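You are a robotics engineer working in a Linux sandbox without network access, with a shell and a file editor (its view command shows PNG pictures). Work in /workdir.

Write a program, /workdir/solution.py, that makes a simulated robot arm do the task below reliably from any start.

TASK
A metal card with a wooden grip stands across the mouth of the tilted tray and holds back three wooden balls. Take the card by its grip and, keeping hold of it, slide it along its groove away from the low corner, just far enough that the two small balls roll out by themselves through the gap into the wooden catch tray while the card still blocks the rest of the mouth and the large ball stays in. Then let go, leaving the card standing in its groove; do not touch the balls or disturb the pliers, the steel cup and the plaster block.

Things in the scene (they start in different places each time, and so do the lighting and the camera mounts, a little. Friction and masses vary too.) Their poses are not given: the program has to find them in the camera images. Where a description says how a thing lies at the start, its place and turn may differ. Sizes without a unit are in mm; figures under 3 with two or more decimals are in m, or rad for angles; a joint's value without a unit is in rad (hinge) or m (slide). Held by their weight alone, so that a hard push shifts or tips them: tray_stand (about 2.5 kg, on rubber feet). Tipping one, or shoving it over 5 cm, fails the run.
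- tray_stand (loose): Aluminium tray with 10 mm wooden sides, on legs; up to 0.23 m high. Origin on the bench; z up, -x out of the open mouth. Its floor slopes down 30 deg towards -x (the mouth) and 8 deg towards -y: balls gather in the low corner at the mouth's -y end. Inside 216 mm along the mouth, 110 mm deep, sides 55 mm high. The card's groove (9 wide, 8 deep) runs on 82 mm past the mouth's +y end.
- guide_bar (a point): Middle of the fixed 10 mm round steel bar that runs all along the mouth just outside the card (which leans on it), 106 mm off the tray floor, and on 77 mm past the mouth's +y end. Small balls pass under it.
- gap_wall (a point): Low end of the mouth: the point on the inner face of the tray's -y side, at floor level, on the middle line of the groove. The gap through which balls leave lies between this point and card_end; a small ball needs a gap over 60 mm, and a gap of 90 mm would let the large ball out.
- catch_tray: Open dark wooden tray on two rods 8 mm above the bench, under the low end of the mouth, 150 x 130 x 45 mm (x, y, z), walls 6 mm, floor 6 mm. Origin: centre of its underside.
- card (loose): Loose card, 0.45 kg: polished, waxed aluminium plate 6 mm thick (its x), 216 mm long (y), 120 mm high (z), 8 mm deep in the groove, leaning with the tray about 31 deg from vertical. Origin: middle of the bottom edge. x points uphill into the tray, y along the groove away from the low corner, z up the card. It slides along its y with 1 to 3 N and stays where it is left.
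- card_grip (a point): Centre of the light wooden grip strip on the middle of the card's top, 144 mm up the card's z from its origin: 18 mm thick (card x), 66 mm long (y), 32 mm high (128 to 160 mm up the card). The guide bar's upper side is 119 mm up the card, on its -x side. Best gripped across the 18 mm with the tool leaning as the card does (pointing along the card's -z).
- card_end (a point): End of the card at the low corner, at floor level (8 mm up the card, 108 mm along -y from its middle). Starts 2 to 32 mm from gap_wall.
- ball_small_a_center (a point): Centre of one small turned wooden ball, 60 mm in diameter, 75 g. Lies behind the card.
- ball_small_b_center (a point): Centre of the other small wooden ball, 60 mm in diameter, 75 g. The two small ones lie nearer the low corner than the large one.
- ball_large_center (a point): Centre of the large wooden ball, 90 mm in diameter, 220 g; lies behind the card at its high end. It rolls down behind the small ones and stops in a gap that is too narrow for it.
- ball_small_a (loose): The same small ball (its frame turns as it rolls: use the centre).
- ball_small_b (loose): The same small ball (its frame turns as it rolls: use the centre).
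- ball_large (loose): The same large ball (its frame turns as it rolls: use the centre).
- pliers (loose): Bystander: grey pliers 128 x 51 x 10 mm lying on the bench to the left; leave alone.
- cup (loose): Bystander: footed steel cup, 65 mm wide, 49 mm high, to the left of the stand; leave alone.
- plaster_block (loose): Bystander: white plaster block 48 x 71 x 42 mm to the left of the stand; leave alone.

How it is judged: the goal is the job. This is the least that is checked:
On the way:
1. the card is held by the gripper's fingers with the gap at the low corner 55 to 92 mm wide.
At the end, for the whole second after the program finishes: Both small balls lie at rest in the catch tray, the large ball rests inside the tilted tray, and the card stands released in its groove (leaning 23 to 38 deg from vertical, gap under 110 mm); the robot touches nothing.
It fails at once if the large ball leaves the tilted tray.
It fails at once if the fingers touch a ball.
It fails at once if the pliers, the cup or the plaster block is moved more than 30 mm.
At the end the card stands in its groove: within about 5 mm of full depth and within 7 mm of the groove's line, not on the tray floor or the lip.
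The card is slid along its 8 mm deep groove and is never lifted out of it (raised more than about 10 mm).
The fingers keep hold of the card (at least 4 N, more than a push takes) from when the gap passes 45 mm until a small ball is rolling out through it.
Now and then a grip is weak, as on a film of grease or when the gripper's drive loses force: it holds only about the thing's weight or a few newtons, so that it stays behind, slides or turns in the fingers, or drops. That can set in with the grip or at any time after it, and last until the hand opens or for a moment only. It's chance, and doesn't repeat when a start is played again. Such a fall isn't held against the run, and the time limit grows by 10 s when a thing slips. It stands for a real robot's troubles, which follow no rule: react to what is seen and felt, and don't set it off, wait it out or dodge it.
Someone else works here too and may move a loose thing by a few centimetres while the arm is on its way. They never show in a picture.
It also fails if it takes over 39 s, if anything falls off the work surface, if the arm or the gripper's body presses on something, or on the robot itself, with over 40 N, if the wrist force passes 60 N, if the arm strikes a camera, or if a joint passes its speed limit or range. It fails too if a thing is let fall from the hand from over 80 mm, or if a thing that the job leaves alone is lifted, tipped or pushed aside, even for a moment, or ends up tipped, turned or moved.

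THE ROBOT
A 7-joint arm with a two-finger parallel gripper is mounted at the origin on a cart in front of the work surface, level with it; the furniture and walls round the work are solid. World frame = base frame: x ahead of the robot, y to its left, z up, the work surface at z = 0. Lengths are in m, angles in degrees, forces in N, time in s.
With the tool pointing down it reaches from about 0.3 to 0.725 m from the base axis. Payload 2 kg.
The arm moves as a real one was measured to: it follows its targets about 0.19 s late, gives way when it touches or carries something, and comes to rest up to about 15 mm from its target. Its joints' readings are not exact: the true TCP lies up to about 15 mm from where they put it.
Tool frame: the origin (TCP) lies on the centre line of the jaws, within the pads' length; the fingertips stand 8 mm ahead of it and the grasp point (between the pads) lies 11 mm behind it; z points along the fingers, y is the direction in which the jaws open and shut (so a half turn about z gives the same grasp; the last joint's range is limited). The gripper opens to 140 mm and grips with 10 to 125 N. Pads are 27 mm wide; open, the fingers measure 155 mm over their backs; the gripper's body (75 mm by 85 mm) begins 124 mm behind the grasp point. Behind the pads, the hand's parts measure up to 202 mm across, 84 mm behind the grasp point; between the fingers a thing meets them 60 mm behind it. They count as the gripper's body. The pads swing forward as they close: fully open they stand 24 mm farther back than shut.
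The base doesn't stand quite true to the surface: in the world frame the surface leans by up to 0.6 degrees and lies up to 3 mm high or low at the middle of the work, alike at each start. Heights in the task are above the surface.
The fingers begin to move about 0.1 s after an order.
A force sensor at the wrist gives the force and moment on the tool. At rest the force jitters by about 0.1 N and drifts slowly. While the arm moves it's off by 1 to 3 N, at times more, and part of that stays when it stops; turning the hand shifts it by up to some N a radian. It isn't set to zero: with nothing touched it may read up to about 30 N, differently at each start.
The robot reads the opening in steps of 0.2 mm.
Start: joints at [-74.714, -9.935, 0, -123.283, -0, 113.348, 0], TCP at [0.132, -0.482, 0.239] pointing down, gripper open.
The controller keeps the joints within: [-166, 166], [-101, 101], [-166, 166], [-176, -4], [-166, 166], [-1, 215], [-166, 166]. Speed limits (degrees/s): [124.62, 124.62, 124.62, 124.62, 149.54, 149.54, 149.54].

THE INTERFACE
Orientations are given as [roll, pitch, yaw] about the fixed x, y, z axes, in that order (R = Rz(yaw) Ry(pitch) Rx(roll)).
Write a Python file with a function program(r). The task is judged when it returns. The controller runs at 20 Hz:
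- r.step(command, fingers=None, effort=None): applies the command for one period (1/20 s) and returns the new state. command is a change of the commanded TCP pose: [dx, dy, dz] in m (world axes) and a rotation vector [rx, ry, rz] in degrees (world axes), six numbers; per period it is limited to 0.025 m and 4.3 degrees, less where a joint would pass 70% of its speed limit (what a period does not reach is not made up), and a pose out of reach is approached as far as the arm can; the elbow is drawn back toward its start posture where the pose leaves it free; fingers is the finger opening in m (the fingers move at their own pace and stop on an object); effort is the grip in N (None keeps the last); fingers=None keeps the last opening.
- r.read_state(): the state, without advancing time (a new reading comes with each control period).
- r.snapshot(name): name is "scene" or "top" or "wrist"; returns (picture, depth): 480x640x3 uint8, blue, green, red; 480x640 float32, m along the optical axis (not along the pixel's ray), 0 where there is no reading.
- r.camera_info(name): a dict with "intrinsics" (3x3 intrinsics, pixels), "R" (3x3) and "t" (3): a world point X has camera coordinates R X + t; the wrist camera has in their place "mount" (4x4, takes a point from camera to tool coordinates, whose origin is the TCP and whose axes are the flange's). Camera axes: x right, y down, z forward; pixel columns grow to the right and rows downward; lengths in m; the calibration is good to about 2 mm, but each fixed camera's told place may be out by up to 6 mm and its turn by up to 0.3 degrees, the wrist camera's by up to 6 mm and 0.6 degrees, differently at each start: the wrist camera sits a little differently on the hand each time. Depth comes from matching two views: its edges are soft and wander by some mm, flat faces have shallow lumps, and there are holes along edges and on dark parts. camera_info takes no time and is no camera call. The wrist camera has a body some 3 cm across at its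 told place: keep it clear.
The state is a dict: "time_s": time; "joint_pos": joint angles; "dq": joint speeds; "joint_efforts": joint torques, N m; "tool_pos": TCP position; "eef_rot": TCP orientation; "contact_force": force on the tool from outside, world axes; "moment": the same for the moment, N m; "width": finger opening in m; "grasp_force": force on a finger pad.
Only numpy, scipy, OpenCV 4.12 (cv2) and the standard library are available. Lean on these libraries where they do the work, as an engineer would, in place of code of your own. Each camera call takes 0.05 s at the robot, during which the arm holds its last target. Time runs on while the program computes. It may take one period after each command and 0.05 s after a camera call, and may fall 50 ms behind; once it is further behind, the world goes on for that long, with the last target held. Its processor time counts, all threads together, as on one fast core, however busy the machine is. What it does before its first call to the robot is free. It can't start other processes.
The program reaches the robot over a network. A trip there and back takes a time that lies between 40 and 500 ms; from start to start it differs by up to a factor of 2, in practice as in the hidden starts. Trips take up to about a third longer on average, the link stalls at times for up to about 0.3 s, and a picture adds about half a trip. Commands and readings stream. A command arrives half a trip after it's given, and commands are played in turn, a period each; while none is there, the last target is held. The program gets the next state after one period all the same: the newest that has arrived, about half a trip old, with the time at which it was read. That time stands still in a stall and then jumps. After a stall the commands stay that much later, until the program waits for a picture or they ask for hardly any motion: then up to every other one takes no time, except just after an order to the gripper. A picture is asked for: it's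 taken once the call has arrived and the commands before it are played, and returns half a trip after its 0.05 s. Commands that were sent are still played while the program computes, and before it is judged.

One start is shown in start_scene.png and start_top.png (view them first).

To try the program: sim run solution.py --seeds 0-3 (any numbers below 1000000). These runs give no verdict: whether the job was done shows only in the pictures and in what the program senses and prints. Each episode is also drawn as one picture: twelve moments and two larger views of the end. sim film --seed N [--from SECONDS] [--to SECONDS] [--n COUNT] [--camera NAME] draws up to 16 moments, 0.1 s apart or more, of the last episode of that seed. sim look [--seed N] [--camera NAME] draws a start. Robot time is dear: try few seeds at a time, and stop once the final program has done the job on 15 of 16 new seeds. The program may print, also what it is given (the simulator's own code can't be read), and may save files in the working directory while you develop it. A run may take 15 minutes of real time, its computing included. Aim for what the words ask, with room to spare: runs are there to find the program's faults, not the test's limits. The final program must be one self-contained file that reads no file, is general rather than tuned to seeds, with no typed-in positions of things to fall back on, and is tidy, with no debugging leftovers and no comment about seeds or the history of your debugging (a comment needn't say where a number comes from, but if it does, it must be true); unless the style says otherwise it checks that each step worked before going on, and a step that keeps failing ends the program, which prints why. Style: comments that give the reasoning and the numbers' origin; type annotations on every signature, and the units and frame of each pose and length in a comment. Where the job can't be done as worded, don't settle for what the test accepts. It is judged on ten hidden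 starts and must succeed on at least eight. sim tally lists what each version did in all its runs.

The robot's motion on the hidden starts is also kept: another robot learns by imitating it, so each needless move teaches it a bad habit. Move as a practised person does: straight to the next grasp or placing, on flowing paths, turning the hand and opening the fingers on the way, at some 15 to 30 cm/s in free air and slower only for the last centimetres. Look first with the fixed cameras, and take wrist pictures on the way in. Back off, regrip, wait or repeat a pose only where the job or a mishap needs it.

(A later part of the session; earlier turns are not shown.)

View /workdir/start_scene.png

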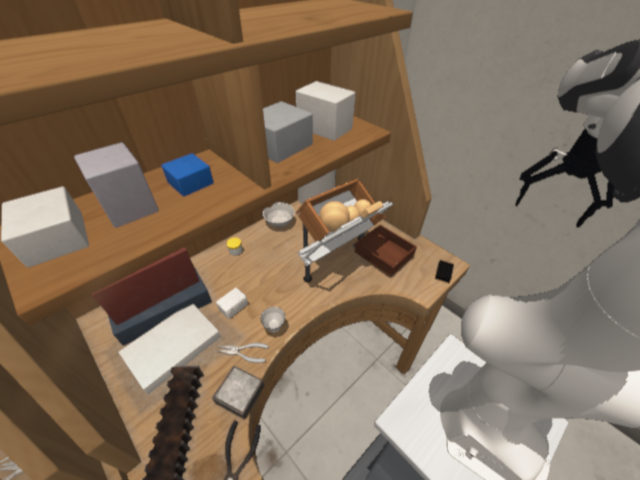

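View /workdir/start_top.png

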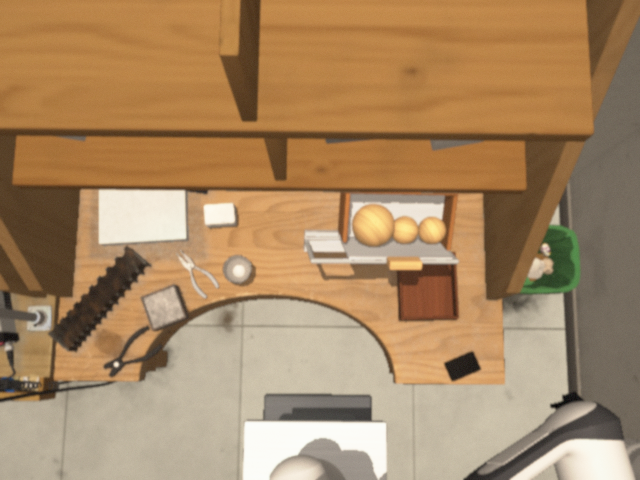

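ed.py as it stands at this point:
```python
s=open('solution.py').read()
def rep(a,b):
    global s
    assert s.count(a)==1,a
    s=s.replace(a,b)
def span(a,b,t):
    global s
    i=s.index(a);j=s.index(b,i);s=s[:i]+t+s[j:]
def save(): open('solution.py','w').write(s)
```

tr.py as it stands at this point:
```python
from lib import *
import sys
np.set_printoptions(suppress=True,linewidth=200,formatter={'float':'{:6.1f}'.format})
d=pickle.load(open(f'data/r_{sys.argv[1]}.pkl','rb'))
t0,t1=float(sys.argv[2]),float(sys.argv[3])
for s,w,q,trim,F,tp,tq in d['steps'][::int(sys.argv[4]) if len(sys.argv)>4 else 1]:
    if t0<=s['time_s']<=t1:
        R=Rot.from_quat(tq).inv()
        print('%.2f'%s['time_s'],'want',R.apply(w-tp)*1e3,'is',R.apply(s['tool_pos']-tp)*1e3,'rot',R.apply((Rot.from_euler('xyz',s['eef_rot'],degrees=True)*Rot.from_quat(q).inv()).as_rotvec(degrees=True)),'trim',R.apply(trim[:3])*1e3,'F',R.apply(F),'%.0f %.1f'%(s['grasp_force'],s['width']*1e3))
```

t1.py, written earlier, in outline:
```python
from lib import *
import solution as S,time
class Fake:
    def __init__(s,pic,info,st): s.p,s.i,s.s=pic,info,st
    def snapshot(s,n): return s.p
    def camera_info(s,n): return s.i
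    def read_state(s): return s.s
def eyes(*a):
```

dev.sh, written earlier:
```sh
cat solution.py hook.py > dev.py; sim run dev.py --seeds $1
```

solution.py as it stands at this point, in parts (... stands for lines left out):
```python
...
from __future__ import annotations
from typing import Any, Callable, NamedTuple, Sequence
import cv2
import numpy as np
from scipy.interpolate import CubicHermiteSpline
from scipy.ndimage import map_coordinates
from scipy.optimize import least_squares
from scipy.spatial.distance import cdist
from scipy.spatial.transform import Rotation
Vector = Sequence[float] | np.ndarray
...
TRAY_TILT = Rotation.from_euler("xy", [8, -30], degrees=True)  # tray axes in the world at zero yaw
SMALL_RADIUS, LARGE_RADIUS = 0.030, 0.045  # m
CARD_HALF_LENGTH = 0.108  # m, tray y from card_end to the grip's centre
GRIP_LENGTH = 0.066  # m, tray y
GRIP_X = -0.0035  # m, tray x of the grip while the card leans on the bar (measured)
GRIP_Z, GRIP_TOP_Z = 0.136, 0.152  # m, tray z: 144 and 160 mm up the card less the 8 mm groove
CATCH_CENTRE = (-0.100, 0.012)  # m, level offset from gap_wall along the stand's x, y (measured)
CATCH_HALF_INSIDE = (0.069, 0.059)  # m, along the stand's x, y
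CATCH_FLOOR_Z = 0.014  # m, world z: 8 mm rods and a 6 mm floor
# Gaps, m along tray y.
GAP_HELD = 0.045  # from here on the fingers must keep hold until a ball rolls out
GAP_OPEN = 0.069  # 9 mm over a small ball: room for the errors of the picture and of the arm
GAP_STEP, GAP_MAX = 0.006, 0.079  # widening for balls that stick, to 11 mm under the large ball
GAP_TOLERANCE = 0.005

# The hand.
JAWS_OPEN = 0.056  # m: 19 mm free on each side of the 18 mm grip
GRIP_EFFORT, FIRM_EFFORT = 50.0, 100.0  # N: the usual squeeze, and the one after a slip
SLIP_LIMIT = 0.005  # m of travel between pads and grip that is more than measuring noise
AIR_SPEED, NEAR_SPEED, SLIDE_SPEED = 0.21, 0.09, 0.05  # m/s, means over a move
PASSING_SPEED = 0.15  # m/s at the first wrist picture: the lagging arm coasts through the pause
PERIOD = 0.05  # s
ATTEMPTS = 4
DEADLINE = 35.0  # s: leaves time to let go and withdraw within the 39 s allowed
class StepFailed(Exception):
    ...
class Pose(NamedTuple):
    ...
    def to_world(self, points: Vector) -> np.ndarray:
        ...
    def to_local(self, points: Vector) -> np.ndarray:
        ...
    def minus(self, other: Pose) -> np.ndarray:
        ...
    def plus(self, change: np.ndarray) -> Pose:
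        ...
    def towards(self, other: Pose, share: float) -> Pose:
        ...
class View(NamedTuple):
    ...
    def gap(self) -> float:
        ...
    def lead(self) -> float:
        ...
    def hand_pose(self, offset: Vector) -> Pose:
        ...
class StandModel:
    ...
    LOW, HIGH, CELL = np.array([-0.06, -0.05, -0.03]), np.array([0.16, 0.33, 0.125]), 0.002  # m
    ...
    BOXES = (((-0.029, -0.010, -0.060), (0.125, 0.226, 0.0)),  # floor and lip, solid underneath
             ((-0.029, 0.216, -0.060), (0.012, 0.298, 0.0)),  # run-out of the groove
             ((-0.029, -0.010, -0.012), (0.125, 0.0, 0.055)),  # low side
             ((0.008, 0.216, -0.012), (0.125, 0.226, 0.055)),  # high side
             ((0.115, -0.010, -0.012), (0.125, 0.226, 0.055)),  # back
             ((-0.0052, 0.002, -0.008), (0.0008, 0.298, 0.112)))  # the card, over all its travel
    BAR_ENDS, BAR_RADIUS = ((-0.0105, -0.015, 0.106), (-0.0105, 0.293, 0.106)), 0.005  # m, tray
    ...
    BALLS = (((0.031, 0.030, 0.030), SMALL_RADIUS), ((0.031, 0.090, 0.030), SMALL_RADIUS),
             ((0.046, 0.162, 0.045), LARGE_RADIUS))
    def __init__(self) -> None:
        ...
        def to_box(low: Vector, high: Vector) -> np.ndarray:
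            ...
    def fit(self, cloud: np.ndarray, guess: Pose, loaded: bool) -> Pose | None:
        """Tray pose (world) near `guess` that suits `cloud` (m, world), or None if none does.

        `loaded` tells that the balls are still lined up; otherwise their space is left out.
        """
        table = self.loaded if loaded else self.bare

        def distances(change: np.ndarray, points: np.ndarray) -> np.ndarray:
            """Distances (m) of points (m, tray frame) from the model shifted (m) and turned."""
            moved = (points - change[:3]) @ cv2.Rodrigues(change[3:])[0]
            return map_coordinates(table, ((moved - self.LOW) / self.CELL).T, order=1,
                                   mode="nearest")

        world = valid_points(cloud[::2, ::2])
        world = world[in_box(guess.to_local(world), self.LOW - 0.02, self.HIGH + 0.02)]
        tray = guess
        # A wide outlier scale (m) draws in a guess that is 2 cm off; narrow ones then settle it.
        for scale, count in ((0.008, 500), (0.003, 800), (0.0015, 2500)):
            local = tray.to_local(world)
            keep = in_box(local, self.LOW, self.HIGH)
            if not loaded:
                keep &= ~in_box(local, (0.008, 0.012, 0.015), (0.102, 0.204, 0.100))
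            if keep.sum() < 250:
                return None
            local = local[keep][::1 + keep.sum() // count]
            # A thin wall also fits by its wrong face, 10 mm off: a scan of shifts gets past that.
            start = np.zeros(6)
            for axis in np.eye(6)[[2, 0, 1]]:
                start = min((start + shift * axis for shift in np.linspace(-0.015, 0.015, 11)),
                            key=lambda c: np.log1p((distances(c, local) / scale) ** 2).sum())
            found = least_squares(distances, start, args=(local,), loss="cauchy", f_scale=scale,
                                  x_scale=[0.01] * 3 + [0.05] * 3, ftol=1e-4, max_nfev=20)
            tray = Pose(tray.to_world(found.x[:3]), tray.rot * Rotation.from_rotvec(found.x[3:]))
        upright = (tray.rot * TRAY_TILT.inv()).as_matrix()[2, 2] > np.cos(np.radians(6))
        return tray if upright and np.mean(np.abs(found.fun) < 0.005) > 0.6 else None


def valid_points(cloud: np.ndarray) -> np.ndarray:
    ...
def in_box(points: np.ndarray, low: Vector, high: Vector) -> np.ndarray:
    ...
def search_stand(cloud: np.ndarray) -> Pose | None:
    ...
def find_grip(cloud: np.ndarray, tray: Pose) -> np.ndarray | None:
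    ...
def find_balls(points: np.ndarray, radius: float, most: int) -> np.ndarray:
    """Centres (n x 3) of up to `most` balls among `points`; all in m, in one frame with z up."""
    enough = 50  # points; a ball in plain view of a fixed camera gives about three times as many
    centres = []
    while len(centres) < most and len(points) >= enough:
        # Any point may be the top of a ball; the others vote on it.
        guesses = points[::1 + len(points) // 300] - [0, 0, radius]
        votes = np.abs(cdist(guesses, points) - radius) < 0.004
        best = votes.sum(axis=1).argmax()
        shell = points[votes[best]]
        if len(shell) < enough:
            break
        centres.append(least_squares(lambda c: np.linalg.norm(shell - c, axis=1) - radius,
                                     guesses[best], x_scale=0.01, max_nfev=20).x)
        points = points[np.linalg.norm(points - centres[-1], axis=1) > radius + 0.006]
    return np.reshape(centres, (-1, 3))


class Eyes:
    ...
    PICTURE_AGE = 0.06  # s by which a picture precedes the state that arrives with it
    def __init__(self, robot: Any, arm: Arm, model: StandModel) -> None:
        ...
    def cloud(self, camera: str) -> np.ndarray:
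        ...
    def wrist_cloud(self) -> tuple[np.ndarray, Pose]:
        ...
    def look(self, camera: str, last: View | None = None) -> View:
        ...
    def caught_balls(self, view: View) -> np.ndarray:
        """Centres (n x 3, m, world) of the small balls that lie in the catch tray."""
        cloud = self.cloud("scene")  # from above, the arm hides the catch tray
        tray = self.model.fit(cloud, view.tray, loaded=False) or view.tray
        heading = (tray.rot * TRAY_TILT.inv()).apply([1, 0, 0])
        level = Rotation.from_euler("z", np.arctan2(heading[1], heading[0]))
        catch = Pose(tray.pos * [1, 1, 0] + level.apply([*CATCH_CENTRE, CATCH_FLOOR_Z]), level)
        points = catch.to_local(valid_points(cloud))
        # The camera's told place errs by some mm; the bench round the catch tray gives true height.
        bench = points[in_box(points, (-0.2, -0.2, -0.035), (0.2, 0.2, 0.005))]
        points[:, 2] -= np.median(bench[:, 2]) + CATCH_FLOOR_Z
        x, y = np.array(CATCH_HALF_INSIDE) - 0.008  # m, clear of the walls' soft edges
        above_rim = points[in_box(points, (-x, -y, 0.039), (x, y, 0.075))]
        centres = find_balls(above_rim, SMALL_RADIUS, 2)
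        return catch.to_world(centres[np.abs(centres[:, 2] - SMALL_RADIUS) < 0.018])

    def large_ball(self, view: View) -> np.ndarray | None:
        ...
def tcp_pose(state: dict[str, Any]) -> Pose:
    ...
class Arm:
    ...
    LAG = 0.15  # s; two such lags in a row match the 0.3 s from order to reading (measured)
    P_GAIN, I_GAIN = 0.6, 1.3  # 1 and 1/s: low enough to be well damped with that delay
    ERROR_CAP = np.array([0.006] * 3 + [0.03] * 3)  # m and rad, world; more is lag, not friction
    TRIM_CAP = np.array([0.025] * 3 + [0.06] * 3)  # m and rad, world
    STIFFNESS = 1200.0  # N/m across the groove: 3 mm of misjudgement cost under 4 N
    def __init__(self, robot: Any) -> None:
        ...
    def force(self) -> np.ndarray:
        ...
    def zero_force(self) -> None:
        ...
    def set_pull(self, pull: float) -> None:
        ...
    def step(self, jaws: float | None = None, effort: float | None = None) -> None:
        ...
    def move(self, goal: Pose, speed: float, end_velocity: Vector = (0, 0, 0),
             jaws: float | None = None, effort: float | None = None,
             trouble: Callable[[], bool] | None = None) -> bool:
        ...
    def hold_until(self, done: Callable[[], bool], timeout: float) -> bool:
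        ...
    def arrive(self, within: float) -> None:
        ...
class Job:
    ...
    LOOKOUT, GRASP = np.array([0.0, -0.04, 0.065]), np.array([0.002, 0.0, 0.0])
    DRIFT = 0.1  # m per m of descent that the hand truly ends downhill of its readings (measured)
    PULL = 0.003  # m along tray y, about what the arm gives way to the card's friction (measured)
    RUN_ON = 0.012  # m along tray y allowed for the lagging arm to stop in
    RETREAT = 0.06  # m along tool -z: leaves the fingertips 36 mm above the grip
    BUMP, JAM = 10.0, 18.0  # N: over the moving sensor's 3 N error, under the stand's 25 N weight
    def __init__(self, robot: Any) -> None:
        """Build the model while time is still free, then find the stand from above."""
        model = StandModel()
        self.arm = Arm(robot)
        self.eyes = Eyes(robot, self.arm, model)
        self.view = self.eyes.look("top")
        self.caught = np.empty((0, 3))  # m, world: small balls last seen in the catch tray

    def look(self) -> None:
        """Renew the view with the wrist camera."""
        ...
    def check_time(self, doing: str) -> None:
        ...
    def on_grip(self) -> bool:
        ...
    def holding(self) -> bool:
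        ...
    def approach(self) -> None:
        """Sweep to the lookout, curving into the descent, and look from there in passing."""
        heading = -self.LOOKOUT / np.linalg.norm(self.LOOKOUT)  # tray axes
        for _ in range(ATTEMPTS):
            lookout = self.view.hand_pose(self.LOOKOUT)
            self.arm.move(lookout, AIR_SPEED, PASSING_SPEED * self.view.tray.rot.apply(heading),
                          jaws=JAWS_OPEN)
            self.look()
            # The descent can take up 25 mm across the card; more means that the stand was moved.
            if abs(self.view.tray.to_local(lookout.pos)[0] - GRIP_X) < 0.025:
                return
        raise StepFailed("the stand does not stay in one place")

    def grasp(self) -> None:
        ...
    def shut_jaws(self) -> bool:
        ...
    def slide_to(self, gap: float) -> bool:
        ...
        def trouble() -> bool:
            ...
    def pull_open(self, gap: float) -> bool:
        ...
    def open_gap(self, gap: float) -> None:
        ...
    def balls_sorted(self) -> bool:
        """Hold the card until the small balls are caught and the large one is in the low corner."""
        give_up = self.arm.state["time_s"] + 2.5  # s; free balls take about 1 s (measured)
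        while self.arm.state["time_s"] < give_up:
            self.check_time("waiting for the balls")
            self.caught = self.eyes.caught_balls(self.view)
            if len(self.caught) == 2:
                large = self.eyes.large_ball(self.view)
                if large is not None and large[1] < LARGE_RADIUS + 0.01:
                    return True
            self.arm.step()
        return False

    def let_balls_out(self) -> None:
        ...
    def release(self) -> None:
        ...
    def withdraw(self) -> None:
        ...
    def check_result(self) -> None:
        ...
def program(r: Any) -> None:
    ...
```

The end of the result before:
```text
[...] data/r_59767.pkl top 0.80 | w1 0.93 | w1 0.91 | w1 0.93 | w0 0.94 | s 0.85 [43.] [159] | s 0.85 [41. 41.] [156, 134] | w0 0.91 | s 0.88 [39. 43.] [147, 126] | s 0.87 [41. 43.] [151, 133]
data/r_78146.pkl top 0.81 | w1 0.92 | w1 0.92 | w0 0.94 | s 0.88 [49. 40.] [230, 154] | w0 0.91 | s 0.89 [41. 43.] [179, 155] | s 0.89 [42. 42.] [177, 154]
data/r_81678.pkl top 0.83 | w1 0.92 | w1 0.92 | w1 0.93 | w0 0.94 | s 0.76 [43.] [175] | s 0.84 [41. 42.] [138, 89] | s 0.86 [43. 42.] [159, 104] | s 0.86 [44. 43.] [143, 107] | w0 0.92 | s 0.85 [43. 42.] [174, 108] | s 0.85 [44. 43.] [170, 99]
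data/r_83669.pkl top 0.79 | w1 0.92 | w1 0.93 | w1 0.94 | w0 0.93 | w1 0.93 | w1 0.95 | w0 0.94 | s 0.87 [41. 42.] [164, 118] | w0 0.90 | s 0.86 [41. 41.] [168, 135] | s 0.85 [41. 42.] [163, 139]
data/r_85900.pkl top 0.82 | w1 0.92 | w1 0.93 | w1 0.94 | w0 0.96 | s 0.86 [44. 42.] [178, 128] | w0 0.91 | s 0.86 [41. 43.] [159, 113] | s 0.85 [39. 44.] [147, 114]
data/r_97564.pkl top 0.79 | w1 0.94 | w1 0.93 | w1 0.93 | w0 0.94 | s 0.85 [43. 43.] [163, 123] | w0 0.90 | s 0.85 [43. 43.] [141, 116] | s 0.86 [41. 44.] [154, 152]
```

```bash
cd /workdir; python3 - <<'E'
from ed import *
span("        x, y = np.array(CATCH_HALF_INSIDE)","        centres = find_balls(above_rim",'''        # 8 mm to spare all round, except on the side where the tilted tray's lip hangs over.
        x, y = np.array(CATCH_HALF_INSIDE) + 0.008
        above_rim = points[in_box(points, (-x, -y, 0.041), (x - 0.016, y, 0.075))]
''')
rep("SMALL_RADIUS) < 0.018]","SMALL_RADIUS) < 0.010]")
rep("enough = 50 ","enough = 45 ")
rep("< 0.005) > 0.6 else","< 0.005) > 0.65 else")
save()
E
OMP_NUM_THREADS=1 python3 t2.py | sed 's/w[01] 0.9[0-9] | //g'; mkdir -p data/old; mv data/r_*.pkl data/old; sh dev.sh 5-12 | cut -c1-210 | sed -E 's/wrist \[[^]]*\] \[[^]]*\]/wrist/'
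```

```text
empty []
empty []
empty []
empty []
data/r_23729.pkl top 0.82 | s 0.89 [43. 41.] [192, 171] | s 0.87 [43. 42.] [203, 163] | s 0.89 [42. 42.] [198, 151] | s 0.87 [42. 43.] [202, 165] | s 0.88 [43. 42.] [198, 152]
data/r_59767.pkl top 0.80 | s 0.85 [43.] [158] | s 0.85 [41. 41.] [173, 148] | s 0.88 [43. 40.] [170, 133] | s 0.87 [44. 41.] [153, 138]
data/r_78146.pkl top 0.81 | s 0.88 [49. 40.] [219, 178] | s 0.89 [42. 41.] [195, 163] | s 0.89 [41. 42.] [201, 175]
data/r_81678.pkl top 0.83 | s 0.76 [43.] [161] | s 0.84 [42. 41.] [135, 131] | s 0.86 [43. 42.] [147, 153] | s 0.86 [43. 44.] [150, 130] | s 0.85 [43. 42.] [160, 139] | s 0.85 [44. 43.] [155, 135]
data/r_83669.pkl top 0.79 | s 0.87 [42. 41.] [175, 156] | s 0.86 [41. 41.] [163, 159] | s 0.85 [42. 41.] [166, 151]
data/r_85900.pkl top 0.82 | s 0.86 [44. 42.] [162, 157] | s 0.86 [43. 41.] [151, 153] | s 0.85 [44. 40.] [158, 138]
data/r_97564.pkl top 0.79 | s 0.85 [43. 44.] [186, 168] | s 0.85 [43. 42.] [183, 139] | s 0.86 [44. 41.] [201, 145]
seed 5: ran (9.0 s, 0.35 s of it while the program computed)
  peaks (forces smoothed over 0.04 s; joint_speed as a share of its limit): {'wrist_N': 7.6, 'joint_speed': 0.25}
  printed:
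    0.12 top [ 509.4 -295.5   84.9] [  9.6 -29.7 -13.2] grip [  2.1 116.6 130.1] gap 8.6 tcp-grip [-207.9 -331.9  205.2] F [0. 0. 0.] g 0 w 139.9
    2.31 wrist grip [ -3.8 123.7 135.4] gap 15.7 tcp-grip [-12.1 -57.7  78.2] F [ 0.6 -0.4  1.4] g 0 w 56.0
    3.35 wrist grip [ -3.6 124.1 135.3] gap 16.1 tcp-grip [-3.9 -3.9  0.5] F [ 0.9  0.8 -0.5] g 0 w 56.0
      3.80 grasp None
    5.23 wrist grip [ -3.1 176.2 135.2] gap 68.2 tcp-grip [ 0.2 -3.9  0.4] F [ 0.9 -1.5 -0.8] g 50 w 15.9
      5.23 pull_open True
      5.37 caught_balls [[398.3, -240.4, 41.3]]
      5.56 caught_balls [[394.3, -230.9, 41.3], [464.2, -268.3, 40.9]]
      5.75 large_ball [42.7, 45.8, 41.0]
      6.01 release None
    6.86 wrist grip [ -3.1 176.9 135.2] gap 68.9 tcp-grip [ 2.1  2.6 61.4] F [-0.   0.   1.6] g 0 w 56.0
      7.07 large_ball [39.0, 48.6, 41.5]
      7.19 caught_balls [[426.4, -236.1, 41.8], [461.8, -294.7, 39.8]]
      7.44 large_ball [40.0, 46.1, 45.7]
      7.62 caught_balls [[428.2, -237.0, 43.1], [460.8, -294.1, 39.6]]
    Done: both small balls are in the catch tray, the large one stayed in, and the card stands at a gap of 69 mm.
    id 83669 j4min -158 j2min -45 Fmax 8.2
seed 6: ran (9.48 s, 0.26 s of it while the program computed)
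  peaks (forces smoothed over 0.04 s; joint_speed as a share of its limit): {'wrist_N': 7.0, 'joint_speed': 0.25}
  printed:
    0.12 top [ 544.4 -201.7   89.9] [  8.4 -30.7  -5.3] grip [  1.8 125.1 133.6] gap 17.1 tcp-grip [-256.5 -391.9  234.2] F [0. 0. 0.] g 0 w 139.9
    2.75 wrist grip [ -3.2 128.9 135.3] gap 20.9 tcp-grip [ -6.2 -49.3  72.7] F [-1.   0.4  0.5] g 0 w 56.0
    3.84 wrist grip [ -3.2 129.8 135.2] gap 21.8 tcp-grip [-2.1 -3.5  0.5] F [0.1 0.1 0.5] g 0 w 56.0
      4.23 grasp None
    5.47 wrist grip [ -2.7 174.8 135.2] gap 66.8 tcp-grip [ 0.1 -5.1  0.8] F [ 0.9 -1.4 -0.8] g 51 w 15.4
      5.53 pull_open True
      5.67 caught_balls [[419.9, -153.2, 42.4]]
      5.90 caught_balls [[409.0, -141.6, 43.4], [488.1, -178.0, 43.5]]
      6.12 large_ball [40.5, 48.8, 40.2]
      6.42 release None
    7.28 wrist grip [ -3.1 175.5 135. ] gap 67.5 tcp-grip [ 1.9  1.6 62.4] F [0.  1.2 2.8] g 0 w 56.0
      7.43 large_ball [43.4, 50.6, 41.1]
      7.61 caught_balls [[407.0, -140.8, 42.9], [486.6, -199.5, 41.9]]
      7.94 large_ball [37.8, 51.5, 43.4]
      8.10 caught_balls [[408.3, -141.4, 43.2], [486.6, -199.3, 43.4]]
    Done: both small balls are in the catch tray, the large one stayed in, and the card stands at a gap of 68 mm.
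    id 97564 j4min -160 j2min -49 Fmax 8.9
seed 7: ran (9.32 s, 0.2 s of it while the program computed)
  peaks (forces smoothed over 0.04 s; joint_speed as a share of its limit): {'wrist_N': 5.64, 'joint_speed': 0.2}
  printed:
    0.17 top [ 588.4 -218.    89.8] [  8.9 -27.5   4.3] grip [ -1.7 129.6 130.6] gap 21.6 tcp-grip [-350.8 -302.   252.3] F [0. 0. 0.] g 0 w 139.9
    2.77 wrist grip [ -2.8 134.8 135.3] gap 26.8 tcp-grip [  2.5 -50.   76.1] F [0.9 0.6 0.8] g 0 w 56.0
    3.86 wrist grip [ -2.6 135.5 135.2] gap 27.5 tcp-grip [-1.3 -0.6 -2.4] F [-1.8  0.3  0.2] g 0 w 56.0
      4.21 grasp None
    5.43 wrist grip [ -2.8 175.6 135.1] gap 67.6 tcp-grip [ 0.3 -1.3 -1.4] F [ 1.  -2.1 -0.2] g 50 w 15.7
      5.43 pull_open True
      5.59 caught_balls [[453.3, -193.0, 41.6]]
      5.83 caught_balls [[442.4, -186.2, 43.8], [523.5, -219.3, 43.2]]
      5.97 large_ball [38.4, 44.6, 40.0]
      6.29 release None
    7.17 wrist grip [ -3.1 176.5 134.9] gap 68.5 tcp-grip [ 2.   3.9 59.7] F [ 0.7 -0.1  2.9] g 0 w 56.0
      7.39 large_ball [41.5, 44.5, 40.6]
      7.53 caught_balls [[442.1, -184.3, 42.5], [522.5, -232.6, 43.3]]
      7.76 large_ball [41.6, 44.0, 39.1]
      7.98 caught_balls [[443.0, -184.2, 43.4], [524.3, -231.3, 42.3]]
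    Done: both small balls are in the catch tray, the large one stayed in, and the card stands at a gap of 69 mm.
    id 65350 j4min -153 j2min -39 Fmax 9.7
seed 8: ran (9.37 s, 0.33 s of it while the program computed)
  peaks (forces smoothed over 0.04 s; joint_speed as a share of its limit): {'wrist_N': 8.49, 'joint_speed': 0.21}
  printed:
    0.17 top [ 527.6 -186.4   89. ] [  9.1 -29.8   7.1] grip [  4.9 110.  134.1] gap 2.0 tcp-grip [-302.9 -297.5  243.9] F [0. 0. 0.] g 0 w 139.9
    2.61 wrist grip [ -3.9 121.4 135.7] gap 13.4 tcp-grip [-10.8 -39.1  63.9] F [0.7 0.  0.1] g 0 w 56.0
    3.71 wrist grip [ -3.3 122.6 135.8] gap 14.6 tcp-grip [-0.3 -5.3  5.9] F [-0.2  0.6 -0.5] g 0 w 56.0
      4.08 grasp None
    5.47 wrist grip [ -3.4 176.8 135.8] gap 68.8 tcp-grip [ 0.3 -5.8  3.7] F [ 1.1 -1.5 -1.9] g 50 w 15.4
      5.47 pull_open True
      5.64 caught_balls [[404.2, -179.8, 45.5]]
      5.89 caught_balls [[391.1, -171.4, 42.6], [472.0, -177.9, 47.8]]
      6.11 large_ball [43.9, 48.6, 39.7]
      6.36 release None
    7.22 wrist grip [ -4.1 176.8 135.5] gap 68.8 tcp-grip [ 1.5 -1.4 62.7] F [-0.4 -0.   0.6] g 0 w 56.0
      7.42 large_ball [40.7, 48.7, 40.2]
      7.58 caught_balls [[391.1, -167.3, 42.2], [463.7, -212.3, 42.9]]
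      7.83 large_ball [44.9, 45.8, 41.0]
      8.03 caught_balls [[390.8, -168.0, 43.7], [464.1, -210.9, 40.5]]
    Done: both small balls are in the catch tray, the large one stayed in, and the card stands at a gap of 69 mm.
    id 43933 j4min -162 j2min -52 Fmax 8.8
seed 9: ran (8.81 s, 0.23 s of it while the program computed)
  peaks (forces smoothed over 0.04 s; joint_speed as a share of its limit): {'wrist_N': 5.76, 'joint_speed': 0.21}
  printed:
    0.17 top [ 519.7 -217.5   90.5] [  8.6 -29.1   6.1] grip [  4.3 130.2 130.7] gap 22.2 tcp-grip [-293.3 -300.   230.2] F [0. 0. 0.] g 0 w 139.9
    2.34 wrist grip [ -3.7 137.2 135.7] gap 29.2 tcp-grip [ -4.6 -51.5  80.2] F [ 0.3  0.9 -0.5] g 0 w 56.0
    3.43 wrist grip [ -3.4 138.4 135.9] gap 30.4 tcp-grip [-0.4 -0.8  1.9] F [-0.5  0.4 -0.9] g 0 w 56.0
      3.78 grasp None
    4.89 wrist grip [ -3.3 175.7 135.9] gap 67.7 tcp-grip [ 0.3 -0.1 -0.7] F [ 0.5 -2.2 -0.8] g 50 w 15.9
      4.89 pull_open True
      5.03 caught_balls [[379.8, -207.8, 43.2]]
      5.22 caught_balls [[376.4, -200.4, 42.8]]
      5.43 caught_balls [[386.2, -190.6, 43.2], [455.5, -221.3, 42.6]]
      5.57 large_ball [43.1, 43.9, 38.8]
      5.82 release None
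    6.67 wrist grip [ -4.1 177.6 135.8] gap 69.6 tcp-grip [ 5.   1.5 58.9] F [1.1 0.4 0.8] g 0 w 56.0
      6.88 large_ball [41.5, 45.4, 40.6]
      7.03 caught_balls [[409.3, -189.2, 43.0], [458.2, -232.2, 41.2]]
      7.27 large_ball [44.7, 49.1, 39.8]
      7.41 caught_balls [[410.1, -188.3, 43.5], [458.3, -232.5, 41.9]]
    Done: both small balls are in the catch tray, the large one stayed in, and the card stands at a gap of 70 mm.
    id 36785 j4min -161 j2min -51 Fmax 5.3
seed 10: ran (10.04 s, 0.18 s of it while the program computed)
  peaks (forces smoothed over 0.04 s; joint_speed as a share of its limit): {'wrist_N': 5.01, 'joint_speed': 0.23}
  printed:
    0.21 top [ 563.3 -295.9   84.7] [  9.1 -26.3 -11. ] grip [ -0.3 111.9 132.9] gap 3.9 tcp-grip [-279.1 -325.2  215.3] F [0. 0. 0.] g 0 w 139.9
    2.53 wrist grip [ -2.6 113.6 135.4] gap 5.6 tcp-grip [ -2.8 -40.   79.8] F [0.4 0.4 0. ] g 0 w 56.0
    3.65 wrist grip [ -2.9 114.6 135.4] gap 6.6 tcp-grip [-2.1  0.1 -3.6] F [-0.8  0.8 -1.7] g 0 w 56.0
      4.04 grasp None
    6.09 wrist grip [ -2.8 176.8 135.1] gap 68.8 tcp-grip [ 0.3 -2.8 -1. ] F [ 0.3 -2.9  0.5] g 50 w 15.9
      6.09 pull_open True
      6.34 caught_balls [[447.0, -228.4, 42.2], [508.8, -274.1, 40.9]]
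      6.53 large_ball [44.0, 45.9, 40.7]
      6.78 release None
    7.81 wrist grip [ -3.3 177.6 135. ] gap 69.6 tcp-grip [ 1.1  1.7 64.3] F [-1.3 -0.1  1.5] g 0 w 56.0
      7.98 large_ball [41.1, 48.5, 39.4]
      8.19 caught_balls [[478.8, -233.0, 41.1], [503.3, -291.7, 40.0]]
      8.43 large_ball [39.3, 43.7, 37.6]
      8.61 caught_balls [[478.9, -235.1, 41.2], [502.6, -291.1, 38.9]]
    Done: both small balls are in the catch tray, the large one stayed in, and the card stands at a gap of 70 mm.
    id 51869 j4min -151 j2min -34 Fmax 6.0
seed 11: ran (9.74 s, 0.38 s of it while the program computed)
  peaks (forces smoothed over 0.04 s; joint_speed as a share of its limit): {'wrist_N': 5.93, 'joint_speed': 0.26}
  printed:
    0.18 top [ 516.4 -239.4   87.9] [ 10.4 -30.6 -15. ] grip [  1.2 136.7 132.3] gap 28.7 tcp-grip [-189.4 -413.9  210.5] F [0. 0. 0.] g 0 w 139.9
    2.48 wrist grip [ -3.4 137.4 135.3] gap 29.4 tcp-grip [-22.7 -55.3  88.2] F [ 1.  -1.   0.5] g 0 w 56.0
    3.98 wrist grip [ -3.2 139.2 135.2] gap 31.2 tcp-grip [ 1.6 -4.  -1.5] F [-1.3  0.8  0.4] g 0 w 56.0
      4.38 grasp None
    5.53 wrist grip [ -2.5 175.  135.2] gap 67.0 tcp-grip [-0.  -2.  -1.6] F [-0.6 -2.4 -0.2] g 50 w 15.9
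      5.53 pull_open True
      5.69 caught_balls [[397.6, -177.0, 42.0]]
      5.93 caught_balls [[393.3, -164.3, 43.0], [462.9, -215.3, 42.5]]
      6.12 large_ball [39.8, 39.2, 41.0]
      6.42 release None
    7.37 wrist grip [ -4.  175.7 134.9] gap 67.7 tcp-grip [ 2.9  2.8 61.1] F [-1.  -0.2  1.2] g 0 w 56.0
      7.62 large_ball [31.3, 42.8, 37.6]
      7.86 caught_balls [[393.0, -164.3, 43.6], [457.5, -233.4, 40.9]]
      8.17 large_ball [36.6, 51.3, 40.1]
      8.40 caught_balls [[394.1, -165.2, 44.0], [457.8, -234.2, 41.3]]
    Done: both small balls are in the catch tray, the large one stayed in, and the card stands at a gap of 68 mm.
    id 13580 j4min -160 j2min -49 Fmax 6.1
seed 12: ran (10.09 s, 0.28 s of it while the program computed)
  peaks (forces smoothed over 0.04 s; joint_speed as a share of its limit): {'wrist_N': 4.86, 'joint_speed': 0.27}
  printed:
    0.17 top [ 515.  -186.5   88.3] [  9.  -30.2 -11.6] grip [  2.1 107.7 133.3] gap -0.3 tcp-grip [-199.4 -425.1  209.3] F [0. 0. 0.] g 0 w 139.9
    2.58 wrist grip [ -3.4 117.4 135.1] gap 9.4 tcp-grip [-17.1 -57.7  76.9] F [-0.5 -0.5 -0.8] g 0 w 56.0
    4.29 wrist grip [ -2.8 117.2 135.2] gap 9.2 tcp-grip [ 1.9 -3.9 -0.7] F [ 0.  -0.2  0.7] g 0 w 56.0
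      4.64 grasp None
    6.26 wrist grip [ -2.5 172.4 135.1] gap 64.4 tcp-grip [ 0.  -1.1 -1.4] F [ 2.8 -2.4 -0.4] g 51 w 15.7
      6.26 pull_open True
      6.40 caught_balls [[397.5, -137.5, 42.9]]
      6.60 caught_balls [[385.5, -126.6, 43.7], [456.8, -164.2, 45.3]]
      6.74 large_ball [35.2, 44.9, 42.9]
      6.99 release None
    7.94 wrist grip [ -2.9 173.  134.9] gap 65.0 tcp-grip [-0.9  7.6 60. ] F [ 0.2 -0.6  1.4] g 0 w 56.0
      8.13 large_ball [45.6, 44.1, 41.1]
      8.28 caught_balls [[384.9, -125.7, 43.7], [454.2, -190.2, 42.8]]
      8.54 large_ball [43.0, 46.3, 41.6]
      8.70 caught_balls [[383.1, -124.2, 40.7], [455.5, -188.6, 41.2]]
    Done: both small balls are in the catch tray, the large one stayed in, and the card stands at a gap of 65 mm.
    id 72238 j4min -163 j2min -54 Fmax 8.8
seed 5 drawn, picture: /workdir/pics/film_22_5.png
seed 6 drawn, picture: /workdir/pics/film_22_6.png
seed 7 drawn, picture: /workdir/pics/film_22_7.png
seed 8 drawn, picture: /workdir/pics/film_22_8.png
seed 9 drawn, picture: /workdir/pics/film_22_9.png
seed 10 drawn, picture: /workdir/pics/film_22_10.png
seed 11 drawn, picture: /workdir/pics/film_22_11.png
seed 12 drawn, picture: /workdir/pics/film_22_12.png
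8 run
```

```bash
cd /workdir; python3 tr.py 72238 2.2 4.4 2; echo; python3 tr.py 36785 2.0 3.8 2; cat > t3.py <<'E'
from t1 import *
import glob
pc=np.percentile
def P(a,q,**k):
    r=pc(a,q,**k)
    if q==[1,99]: print('   len %.0f n %d'%((r[1]-r[0])*1e3,len(a)),end=' ')
    return r
np.percentile=P
for f in sorted(glob.glob('data/r_*.pkl')):
    n,p,i,b,a=pickle.load(open(f,'rb'))['pics'][0];t=time.process_time();show('top',eyes(p,i,a).look('top'),t)
for s in range(4):
    d=pickle.load(open(f'data/c{s}.pkl','rb'));t=time.process_time()
    try: show('scene',eyes(d['scene'],d['scene_i'],d['s0']).look('scene'),t)
    except S.StepFailed as x: print(x)
E
OMP_NUM_THREADS=1 python3 t3.py
```

```text
2.22 want [  -6.1   52.3  219.5] is [ -25.2    7.6  248.5] rot [  -0.4    3.4    2.7] trim [  -2.8    1.7    1.5] F [   0.1    0.7   -1.0] 0 56.0
2.32 want [  -3.8   63.3  207.3] is [ -19.4   25.5  237.4] rot [  -0.4    2.5    2.0] trim [  -2.6    1.5    1.4] F [  -0.7   -0.7   -0.3] 0 56.0
2.63 want [  -9.5   83.6  187.1] is [ -17.7   76.2  196.9] rot [  -0.4    0.5    0.6] trim [  -1.9    1.3    1.3] F [  -1.0    0.6   -0.6] 0 56.0
2.70 want [  -8.0   91.1  175.5] is [ -18.4   78.5  194.1] rot [  -0.3    0.4    0.4] trim [  -1.3    1.1    1.3] F [  -1.1    0.2   -0.7] 0 56.0
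2.70 want [  -5.8   97.9  165.1] is [ -18.4   78.5  194.1] rot [  -0.2    0.2    0.2] trim [  -1.3    1.1    1.3] F [  -1.1    0.2   -0.7] 0 56.0
2.93 want [  -3.2  103.9  156.0] is [ -16.3   80.0  189.6] rot [  -0.4   -0.6   -0.4] trim [  -1.1    1.3    1.4] F [  -0.7   -1.5    0.5] 0 56.0
3.03 want [  -0.6  109.0  148.4] is [ -15.3   82.4  187.0] rot [  -0.3   -0.8   -0.7] trim [  -1.2    1.3    1.4] F [  -1.3   -1.9    0.5] 0 56.0
3.13 want [   1.8  113.0  142.5] is [ -12.1   85.5  182.2] rot [  -0.4   -1.4   -0.9] trim [  -1.4    1.3    1.4] F [  -0.7   -1.8    1.0] 0 56.0
3.23 want [   3.8  115.8  138.4] is [  -9.4   91.7  173.5] rot [  -0.4   -1.6   -0.9] trim [  -1.5    1.4    1.4] F [  -0.9   -2.8    1.0] 0 56.0
3.33 want [   4.8  117.3  136.3] is [  -7.9  101.6  161.5] rot [  -0.4   -1.3   -0.6] trim [  -1.8    1.4    1.3] F [  -1.0   -0.7    0.2] 0 56.0
3.43 want [   5.0  117.4  136.0] is [  -7.7  110.2  150.4] rot [  -0.4   -0.8   -0.2] trim [  -1.5    1.2    1.3] F [  -0.6   -0.6   -0.1] 0 56.0
3.53 want [   5.0  117.4  136.0] is [  -8.6  115.6  141.8] rot [  -0.3   -0.3    0.1] trim [  -0.6    1.0    1.5] F [  -0.9   -0.3    0.4] 0 56.0
3.63 want [   5.0  117.4  136.0] is [  -8.7  118.9  136.1] rot [  -0.1    0.0    0.1] trim [   0.6    0.6    1.7] F [  -0.5   -1.5    0.4] 0 56.0
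3.73 want [   5.0  117.4  136.0] is [  -7.4  120.8  132.7] rot [   0.1    0.1    0.0] trim [   1.8    0.1    1.9] F [  -1.1   -1.1   -0.0] 0 56.0
3.83 want [   5.0  117.4  136.0] is [  -5.1  121.3  132.0] rot [   0.3    0.0   -0.2] trim [   3.0   -0.4    2.0] F [  -1.5   -0.3   -0.1] 0 56.0
3.93 want [   5.0  117.4  136.0] is [  -2.0  119.7  133.9] rot [   0.4   -0.2   -0.4] trim [   4.0   -0.8    2.3] F [  -1.3   -0.3    0.3] 0 56.0
4.35 want [   0.5  114.6  133.1] is [   0.1  113.3  135.0] rot [   0.0   -0.5   -0.3] trim [   4.5   -0.7    2.0] F [  -0.0    0.3   -0.6] 0 56.0

2.02 want [  -8.1   75.9  220.0] is [ -40.5   38.3  254.8] rot [   0.1    3.7    1.1] trim [  -2.0    2.9    1.6] F [  -0.3   -1.9    0.4] 0 56.0
2.11 want [  -4.0   86.0  207.4] is [ -28.3   51.6  243.4] rot [  -0.2    2.8    1.0] trim [  -2.2    2.7    1.4] F [   0.5    1.3   -0.8] 0 56.0
2.40 want [   4.3  106.4  189.8] is [  -3.3   97.7  201.0] rot [  -0.1    0.7    0.4] trim [  -1.9    2.7    1.2] F [   1.5    1.2   -0.7] 0 56.0
2.50 want [   4.6  113.4  177.9] is [  -4.2  103.1  193.6] rot [   0.0    0.7    0.1] trim [  -1.4    2.5    1.3] F [  -0.2    0.6   -0.7] 0 56.0
2.59 want [   4.9  119.8  167.0] is [  -4.9  104.5  190.5] rot [  -0.1    0.4   -0.3] trim [  -0.6    2.5    1.3] F [  -1.0   -0.4    0.0] 0 56.0
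2.70 want [   5.0  125.2  157.5] is [  -3.4  106.9  185.4] rot [  -0.3   -0.0   -0.6] trim [   0.3    2.6    1.5] F [  -0.8   -0.2    1.4] 0 56.0
2.80 want [   5.0  129.8  149.4] is [   0.1  112.5  176.7] rot [  -0.4   -0.4   -0.7] trim [   0.8    2.7    1.6] F [   0.4   -0.8    1.0] 0 56.0
2.88 want [   5.0  133.4  143.1] is [   2.7  119.7  167.1] rot [  -0.5   -0.5   -0.7] trim [   1.0    2.7    1.6] F [   0.8    1.1    0.3] 0 56.0
3.00 want [   5.0  135.8  138.6] is [   3.8  130.3  154.1] rot [  -0.4   -0.3   -0.4] trim [   1.2    2.4    1.4] F [  -0.3    0.3   -1.0] 0 56.0
3.10 want [   5.0  137.1  136.3] is [   2.8  136.3  146.6] rot [  -0.4   -0.1   -0.2] trim [   1.4    2.0    1.2] F [  -0.8    0.8   -0.5] 0 56.0
3.19 want [   5.0  137.2  136.0] is [   1.8  138.3  142.7] rot [  -0.4    0.0   -0.0] trim [   1.8    1.6    1.0] F [  -0.4    0.4   -0.8] 0 56.0
3.47 want [  -1.3  137.5  133.6] is [  -3.2  137.0  137.1] rot [  -0.4   -0.4   -0.2] trim [   2.3    1.3    0.7] F [  -0.2    0.1   -0.3] 0 56.0
3.58 want [  -1.4  137.6  134.7] is [  -2.8  137.0  136.2] rot [  -0.4   -0.3   -0.4] trim [   2.6    1.2    0.6] F [   0.7    0.5   -0.2] 0 56.0
3.68 want [  -1.5  137.6  135.8] is [  -2.4  137.4  135.6] rot [  -0.4   -0.0   -0.4] trim [   2.7    1.2    0.5] F [  -0.2    0.1    0.1] 0 35.9
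3.78 want [  -1.5  137.6  136.0] is [  -1.3  138.3  135.4] rot [  -0.3   -0.1   -0.3] trim [   2.6    1.1    0.5] F [  -2.1   -0.8   -0.5] 50 15.9
   len 53 n 80 top [ 516.4 -239.4   87.9] [ 10.4 -30.6 -15. ] grip [  1.2 136.7 132.3] gap 28.7 tcp [-188.2 -277.2  342.9] 55ms
   len 54 n 76 top [ 519.7 -217.5   90.5] [  8.6 -29.1   6.1] grip [  4.3 130.2 130.7] gap 22.2 tcp [-289.1 -169.8  360.9] 51ms
   len 51 n 88 top [ 527.6 -186.4   89. ] [  9.1 -29.8   7.1] grip [  4.9 110.  134.1] gap 2.0 tcp [-297.9 -187.5  377.9] 59ms
   len 56 n 84 top [ 563.3 -295.9   84.7] [  9.1 -26.3 -11. ] grip [ -0.3 111.9 132.9] gap 3.9 tcp [-279.4 -213.3  348.2] 47ms
   len 52 n 71 top [ 588.4 -218.    89.8] [  8.9 -27.5   4.3] grip [ -1.7 129.6 130.6] gap 21.6 tcp [-352.5 -172.4  382.9] 44ms
   len 55 n 93 top [ 515.  -186.5   88.3] [  9.  -30.2 -11.6] grip [  2.1 107.7 133.3] gap -0.3 tcp [-197.2 -317.4  342.6] 48ms
   len 51 n 64 top [ 509.4 -295.5   84.9] [  9.6 -29.7 -13.2] grip [  2.1 116.6 130.1] gap 8.6 tcp [-205.8 -215.3  335.4] 48ms
   len 59 n 95 top [ 544.4 -201.7   89.9] [  8.4 -30.7  -5.3] grip [  1.8 125.1 133.6] gap 17.1 tcp [-254.7 -266.8  367.7] 46ms
   len 64 n 61 scene [ 503.5 -270.9   87.4] [  9.2 -28.9 -15.7] grip [ -4.1 138.5 132.6] gap 30.5 tcp [-189.8 -255.7  323.2] 39ms
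   len 48 n 32 scene [ 568.2 -232.6   85.7] [  8.5 -28.2  12.7] grip [ -6.3 122.5 133. ] gap 14.5 tcp [-351.2  -92.4  380. ] 38ms
   len 64 n 66 scene [ 514.3 -181.9   80.7] [  9.7 -29.6 -13.7] grip [ -2.5 131.5 134.6] gap 23.5 tcp [-182.5 -329.1  346.6] 41ms
   len 68 n 37 scene [ 535.7 -280.2   93.4] [  8.3 -29.4   6.2] grip [ -2.  135.3 133.7] gap 27.3 tcp [-297.1 -106.8  354.3] 40ms
```

```bash
cd /workdir; python3 - <<'E'
from ed import *
rep("JAWS_OPEN = 0.056  # m: 19 mm free","JAWS_OPEN = 0.066  # m: 24 mm free")
span("            # The descent can take up 25 mm","        raise StepFailed(\"the stand does not stay",'''            aside, _, above = self.view.tray.to_local(lookout.pos) - self.view.grip  # m, tray axes
            # The fingertips meet the grip's top 24 mm above the grasp. A hand that is further aside
            # than it is above that level (the stand was moved) first goes to the new lookout.
            if abs(aside) < above - 0.024:
                # Set off sideways briskly, so as to be in line before the fingertips get there.
                self.arm.velocity -= self.view.tray.rot.apply([aside - 0.008, 0, 0]) / 0.33
                return
''')
rep("aside - 0.008, 0, 0]) / 0.33\n","aside - aim, 0, 0]) / 0.33\n")
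rep("                # Set off sideways briskly, so as to be in line before the fingertips get there.\n",
"                # Set off sideways at a pace that would do it in a third of the 1 s descent, so as to\n                # be in line before the fingertips get there.\n                aim = self.GRASP[0] + self.DRIFT * self.LOOKOUT[2]  # m, tray x\n")
rep('''        self.view = self.eyes.look("top")
''','''        try:
            self.view = self.eyes.look("top")
        except StepFailed:
            self.view = self.eyes.look("scene")
''')
rep("then find the stand from above.","then find the stand with a fixed camera.")
rep("large[1] < LARGE_RADIUS + 0.01","large[1] < LARGE_RADIUS + 0.015")
save()
E
cat > inj.py <<'E'

# ---- fault injection (development only)
_l2=Eyes.look
def _l3(self,camera,last=None):
    v=_l2(self,camera,last)
    if camera=='top': v=v._replace(tray=v.tray.plus(np.array(SHIFT)))
    return v
Eyes.look=_l3
_s2=Arm.step
_f={'state':0}
def _s3(self,jaws=None,effort=None):
    v=_cur['v']
    g=v.gap+(v.tray.to_local(self.state['tool_pos'])-v.tcp)[1]
    if _f['state']==0 and self.groove is not None and self.state['grasp_force']>40 and g>AT:
        _f['state']=1;jaws=0.0195;print('INJECT loose at',g,self.state['time_s'])
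    _s2(self,jaws,effort)
Arm.step=_s3
E
F="sed -E s/wrist.\[[^]]*\].\[[^]]*\]/wrist/"
(cat solution.py hook.py inj.py; echo "SHIFT=[-0.028,0.03,0,0,0,0.1];AT=0.020") > dev.py; sim run dev.py --seeds 12 | $F
(cat solution.py hook.py inj.py; echo "SHIFT=[0.055,-0.02,0,0,0,-0.1];AT=0.040") > dev.py; sim run dev.py --seeds 10 | $F
```

```text
seed 12: ran (12.57 s, 0.35 s of it while the program computed)
  peaks (forces smoothed over 0.04 s; joint_speed as a share of its limit): {'wrist_N': 6.79, 'joint_speed': 0.29}
  printed:
    0.17 top [ 515.  -186.5   88.3] [  9.  -30.2 -11.6] grip [  2.1 107.7 133.3] gap -0.3 tcp-grip [-199.4 -425.1  209.3] F [0. 0. 0.] g 0 w 139.9
    2.48 wrist grip [ -3.7 116.2 135. ] gap 8.2 tcp-grip [-44.7 -42.7  90.9] F [-0.6 -0.6 -0.3] g 0 w 66.0
    4.31 wrist grip [ -3.  117.5 135.2] gap 9.5 tcp-grip [ 0.1 -3.7  0.4] F [-0.6  0.2  0.1] g 0 w 66.0
      4.70 grasp None
    INJECT loose at 0.023737511092601055 5.4083
    6.11 wrist grip [ -2.9 146.7 135. ] gap 38.7 tcp-grip [-0.  25.5  1.1] F [ 2.  -1.  -0.6] g 1 w 19.4
      6.11 pull_open False
      6.36 release None
    7.24 wrist grip [ -2.8 146.1 135. ] gap 38.1 tcp-grip [-0.2  2.3  4.5] F [-0.4  0.7  0.5] g 0 w 66.0
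      7.64 grasp None
    8.67 wrist grip [ -2.3 175.6 135.1] gap 67.6 tcp-grip [-0.1  5.6  1.5] F [ 0.7 -1.  -1.7] g 52 w 15.4
      8.67 pull_open True
      8.82 caught_balls [[384.7, -138.2, 44.8]]
      9.01 caught_balls [[457.6, -155.8, 46.9], [382.8, -128.1, 41.6]]
      9.21 large_ball [42.2, 43.1, 44.8]
      9.47 release None
    10.39 wrist grip [ -2.4 175.1 134.9] gap 67.1 tcp-grip [ 0.9 12.1 62.3] F [-0.5 -0.5 -0.1] g 0 w 66.0
      10.62 large_ball [43.9, 49.4, 43.6]
      10.77 caught_balls [[384.4, -123.9, 42.2], [437.6, -188.1, 41.3]]
      11.03 large_ball [42.5, 43.9, 40.7]
      11.18 caught_balls [[385.0, -123.7, 42.4], [437.4, -187.9, 40.9]]
    Done: both small balls are in the catch tray, the large one stayed in, and the card stands at a gap of 67 mm.
    id 72238 j4min -164 j2min -58 Fmax 7.1
seed 12 drawn, picture: /workdir/pics/film_23_12.png
1 run
seed 10: ran (11.54 s, 0.26 s of it while the program computed)
  peaks (forces smoothed over 0.04 s; joint_speed as a share of its limit): {'wrist_N': 8.42, 'joint_speed': 0.38}
  printed:
    0.15 top [ 563.3 -295.9   84.7] [  9.1 -26.3 -11. ] grip [ -0.3 111.9 132.9] gap 3.9 tcp-grip [-279.1 -325.2  215.3] F [0. 0. 0.] g 0 w 139.9
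    2.74 wrist grip [ -0.1 114.  135.5] gap 6.0 tcp-grip [ 43.3 -38.9  55.7] F [-0.2  0.2 -0.9] g 0 w 66.0
    3.27 wrist grip [ -0.8 113.6 135.5] gap 5.6 tcp-grip [ 29.5 -43.1  38.8] F [ 1.6  1.  -1.8] g 0 w 66.0
    4.33 wrist grip [ -3.  114.7 135.3] gap 6.7 tcp-grip [-6.6 -9.2  6.6] F [ 1.   1.5 -2.4] g 0 w 66.0
    5.20 wrist grip [ -3.  114.8 135.3] gap 6.8 tcp-grip [-1.2  5.5  1.3] F [-1.2 -0.3 -0.6] g 0 w 66.0
      5.68 grasp None
    INJECT loose at 0.04280739008353185 6.7917
    7.42 wrist grip [ -3. 172. 135.] gap 64.0 tcp-grip [ 0.2 12.3  1.5] F [ 2.1 -1.2 -1.7] g 1 w 19.4
    7.97 wrist grip [ -2.9 172.  135. ] gap 64.0 tcp-grip [ 0.1 12.6  1.8] F [ 3.3 -0.3 -2.6] g 1 w 19.4
      7.97 pull_open True
      8.22 caught_balls [[435.7, -225.6, 41.7], [502.9, -291.2, 40.3]]
      8.44 large_ball [39.9, 45.2, 38.2]
      8.74 release None
    9.72 wrist grip [ -3.3 171.6 134.9] gap 63.6 tcp-grip [ 4.5 23.2 67.9] F [ 0.2 -2.1  0.6] g 0 w 66.0
      9.89 large_ball [36.2, 43.6, 38.6]
      10.12 caught_balls [[434.7, -226.5, 42.5], [504.3, -292.4, 40.9]]
    Done: both small balls are in the catch tray, the large one stayed in, and the card stands at a gap of 64 mm.
    id 51869 j4min -151 j2min -34 Fmax 8.5
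seed 10 drawn, picture: /workdir/pics/film_24_10.png
1 run
```

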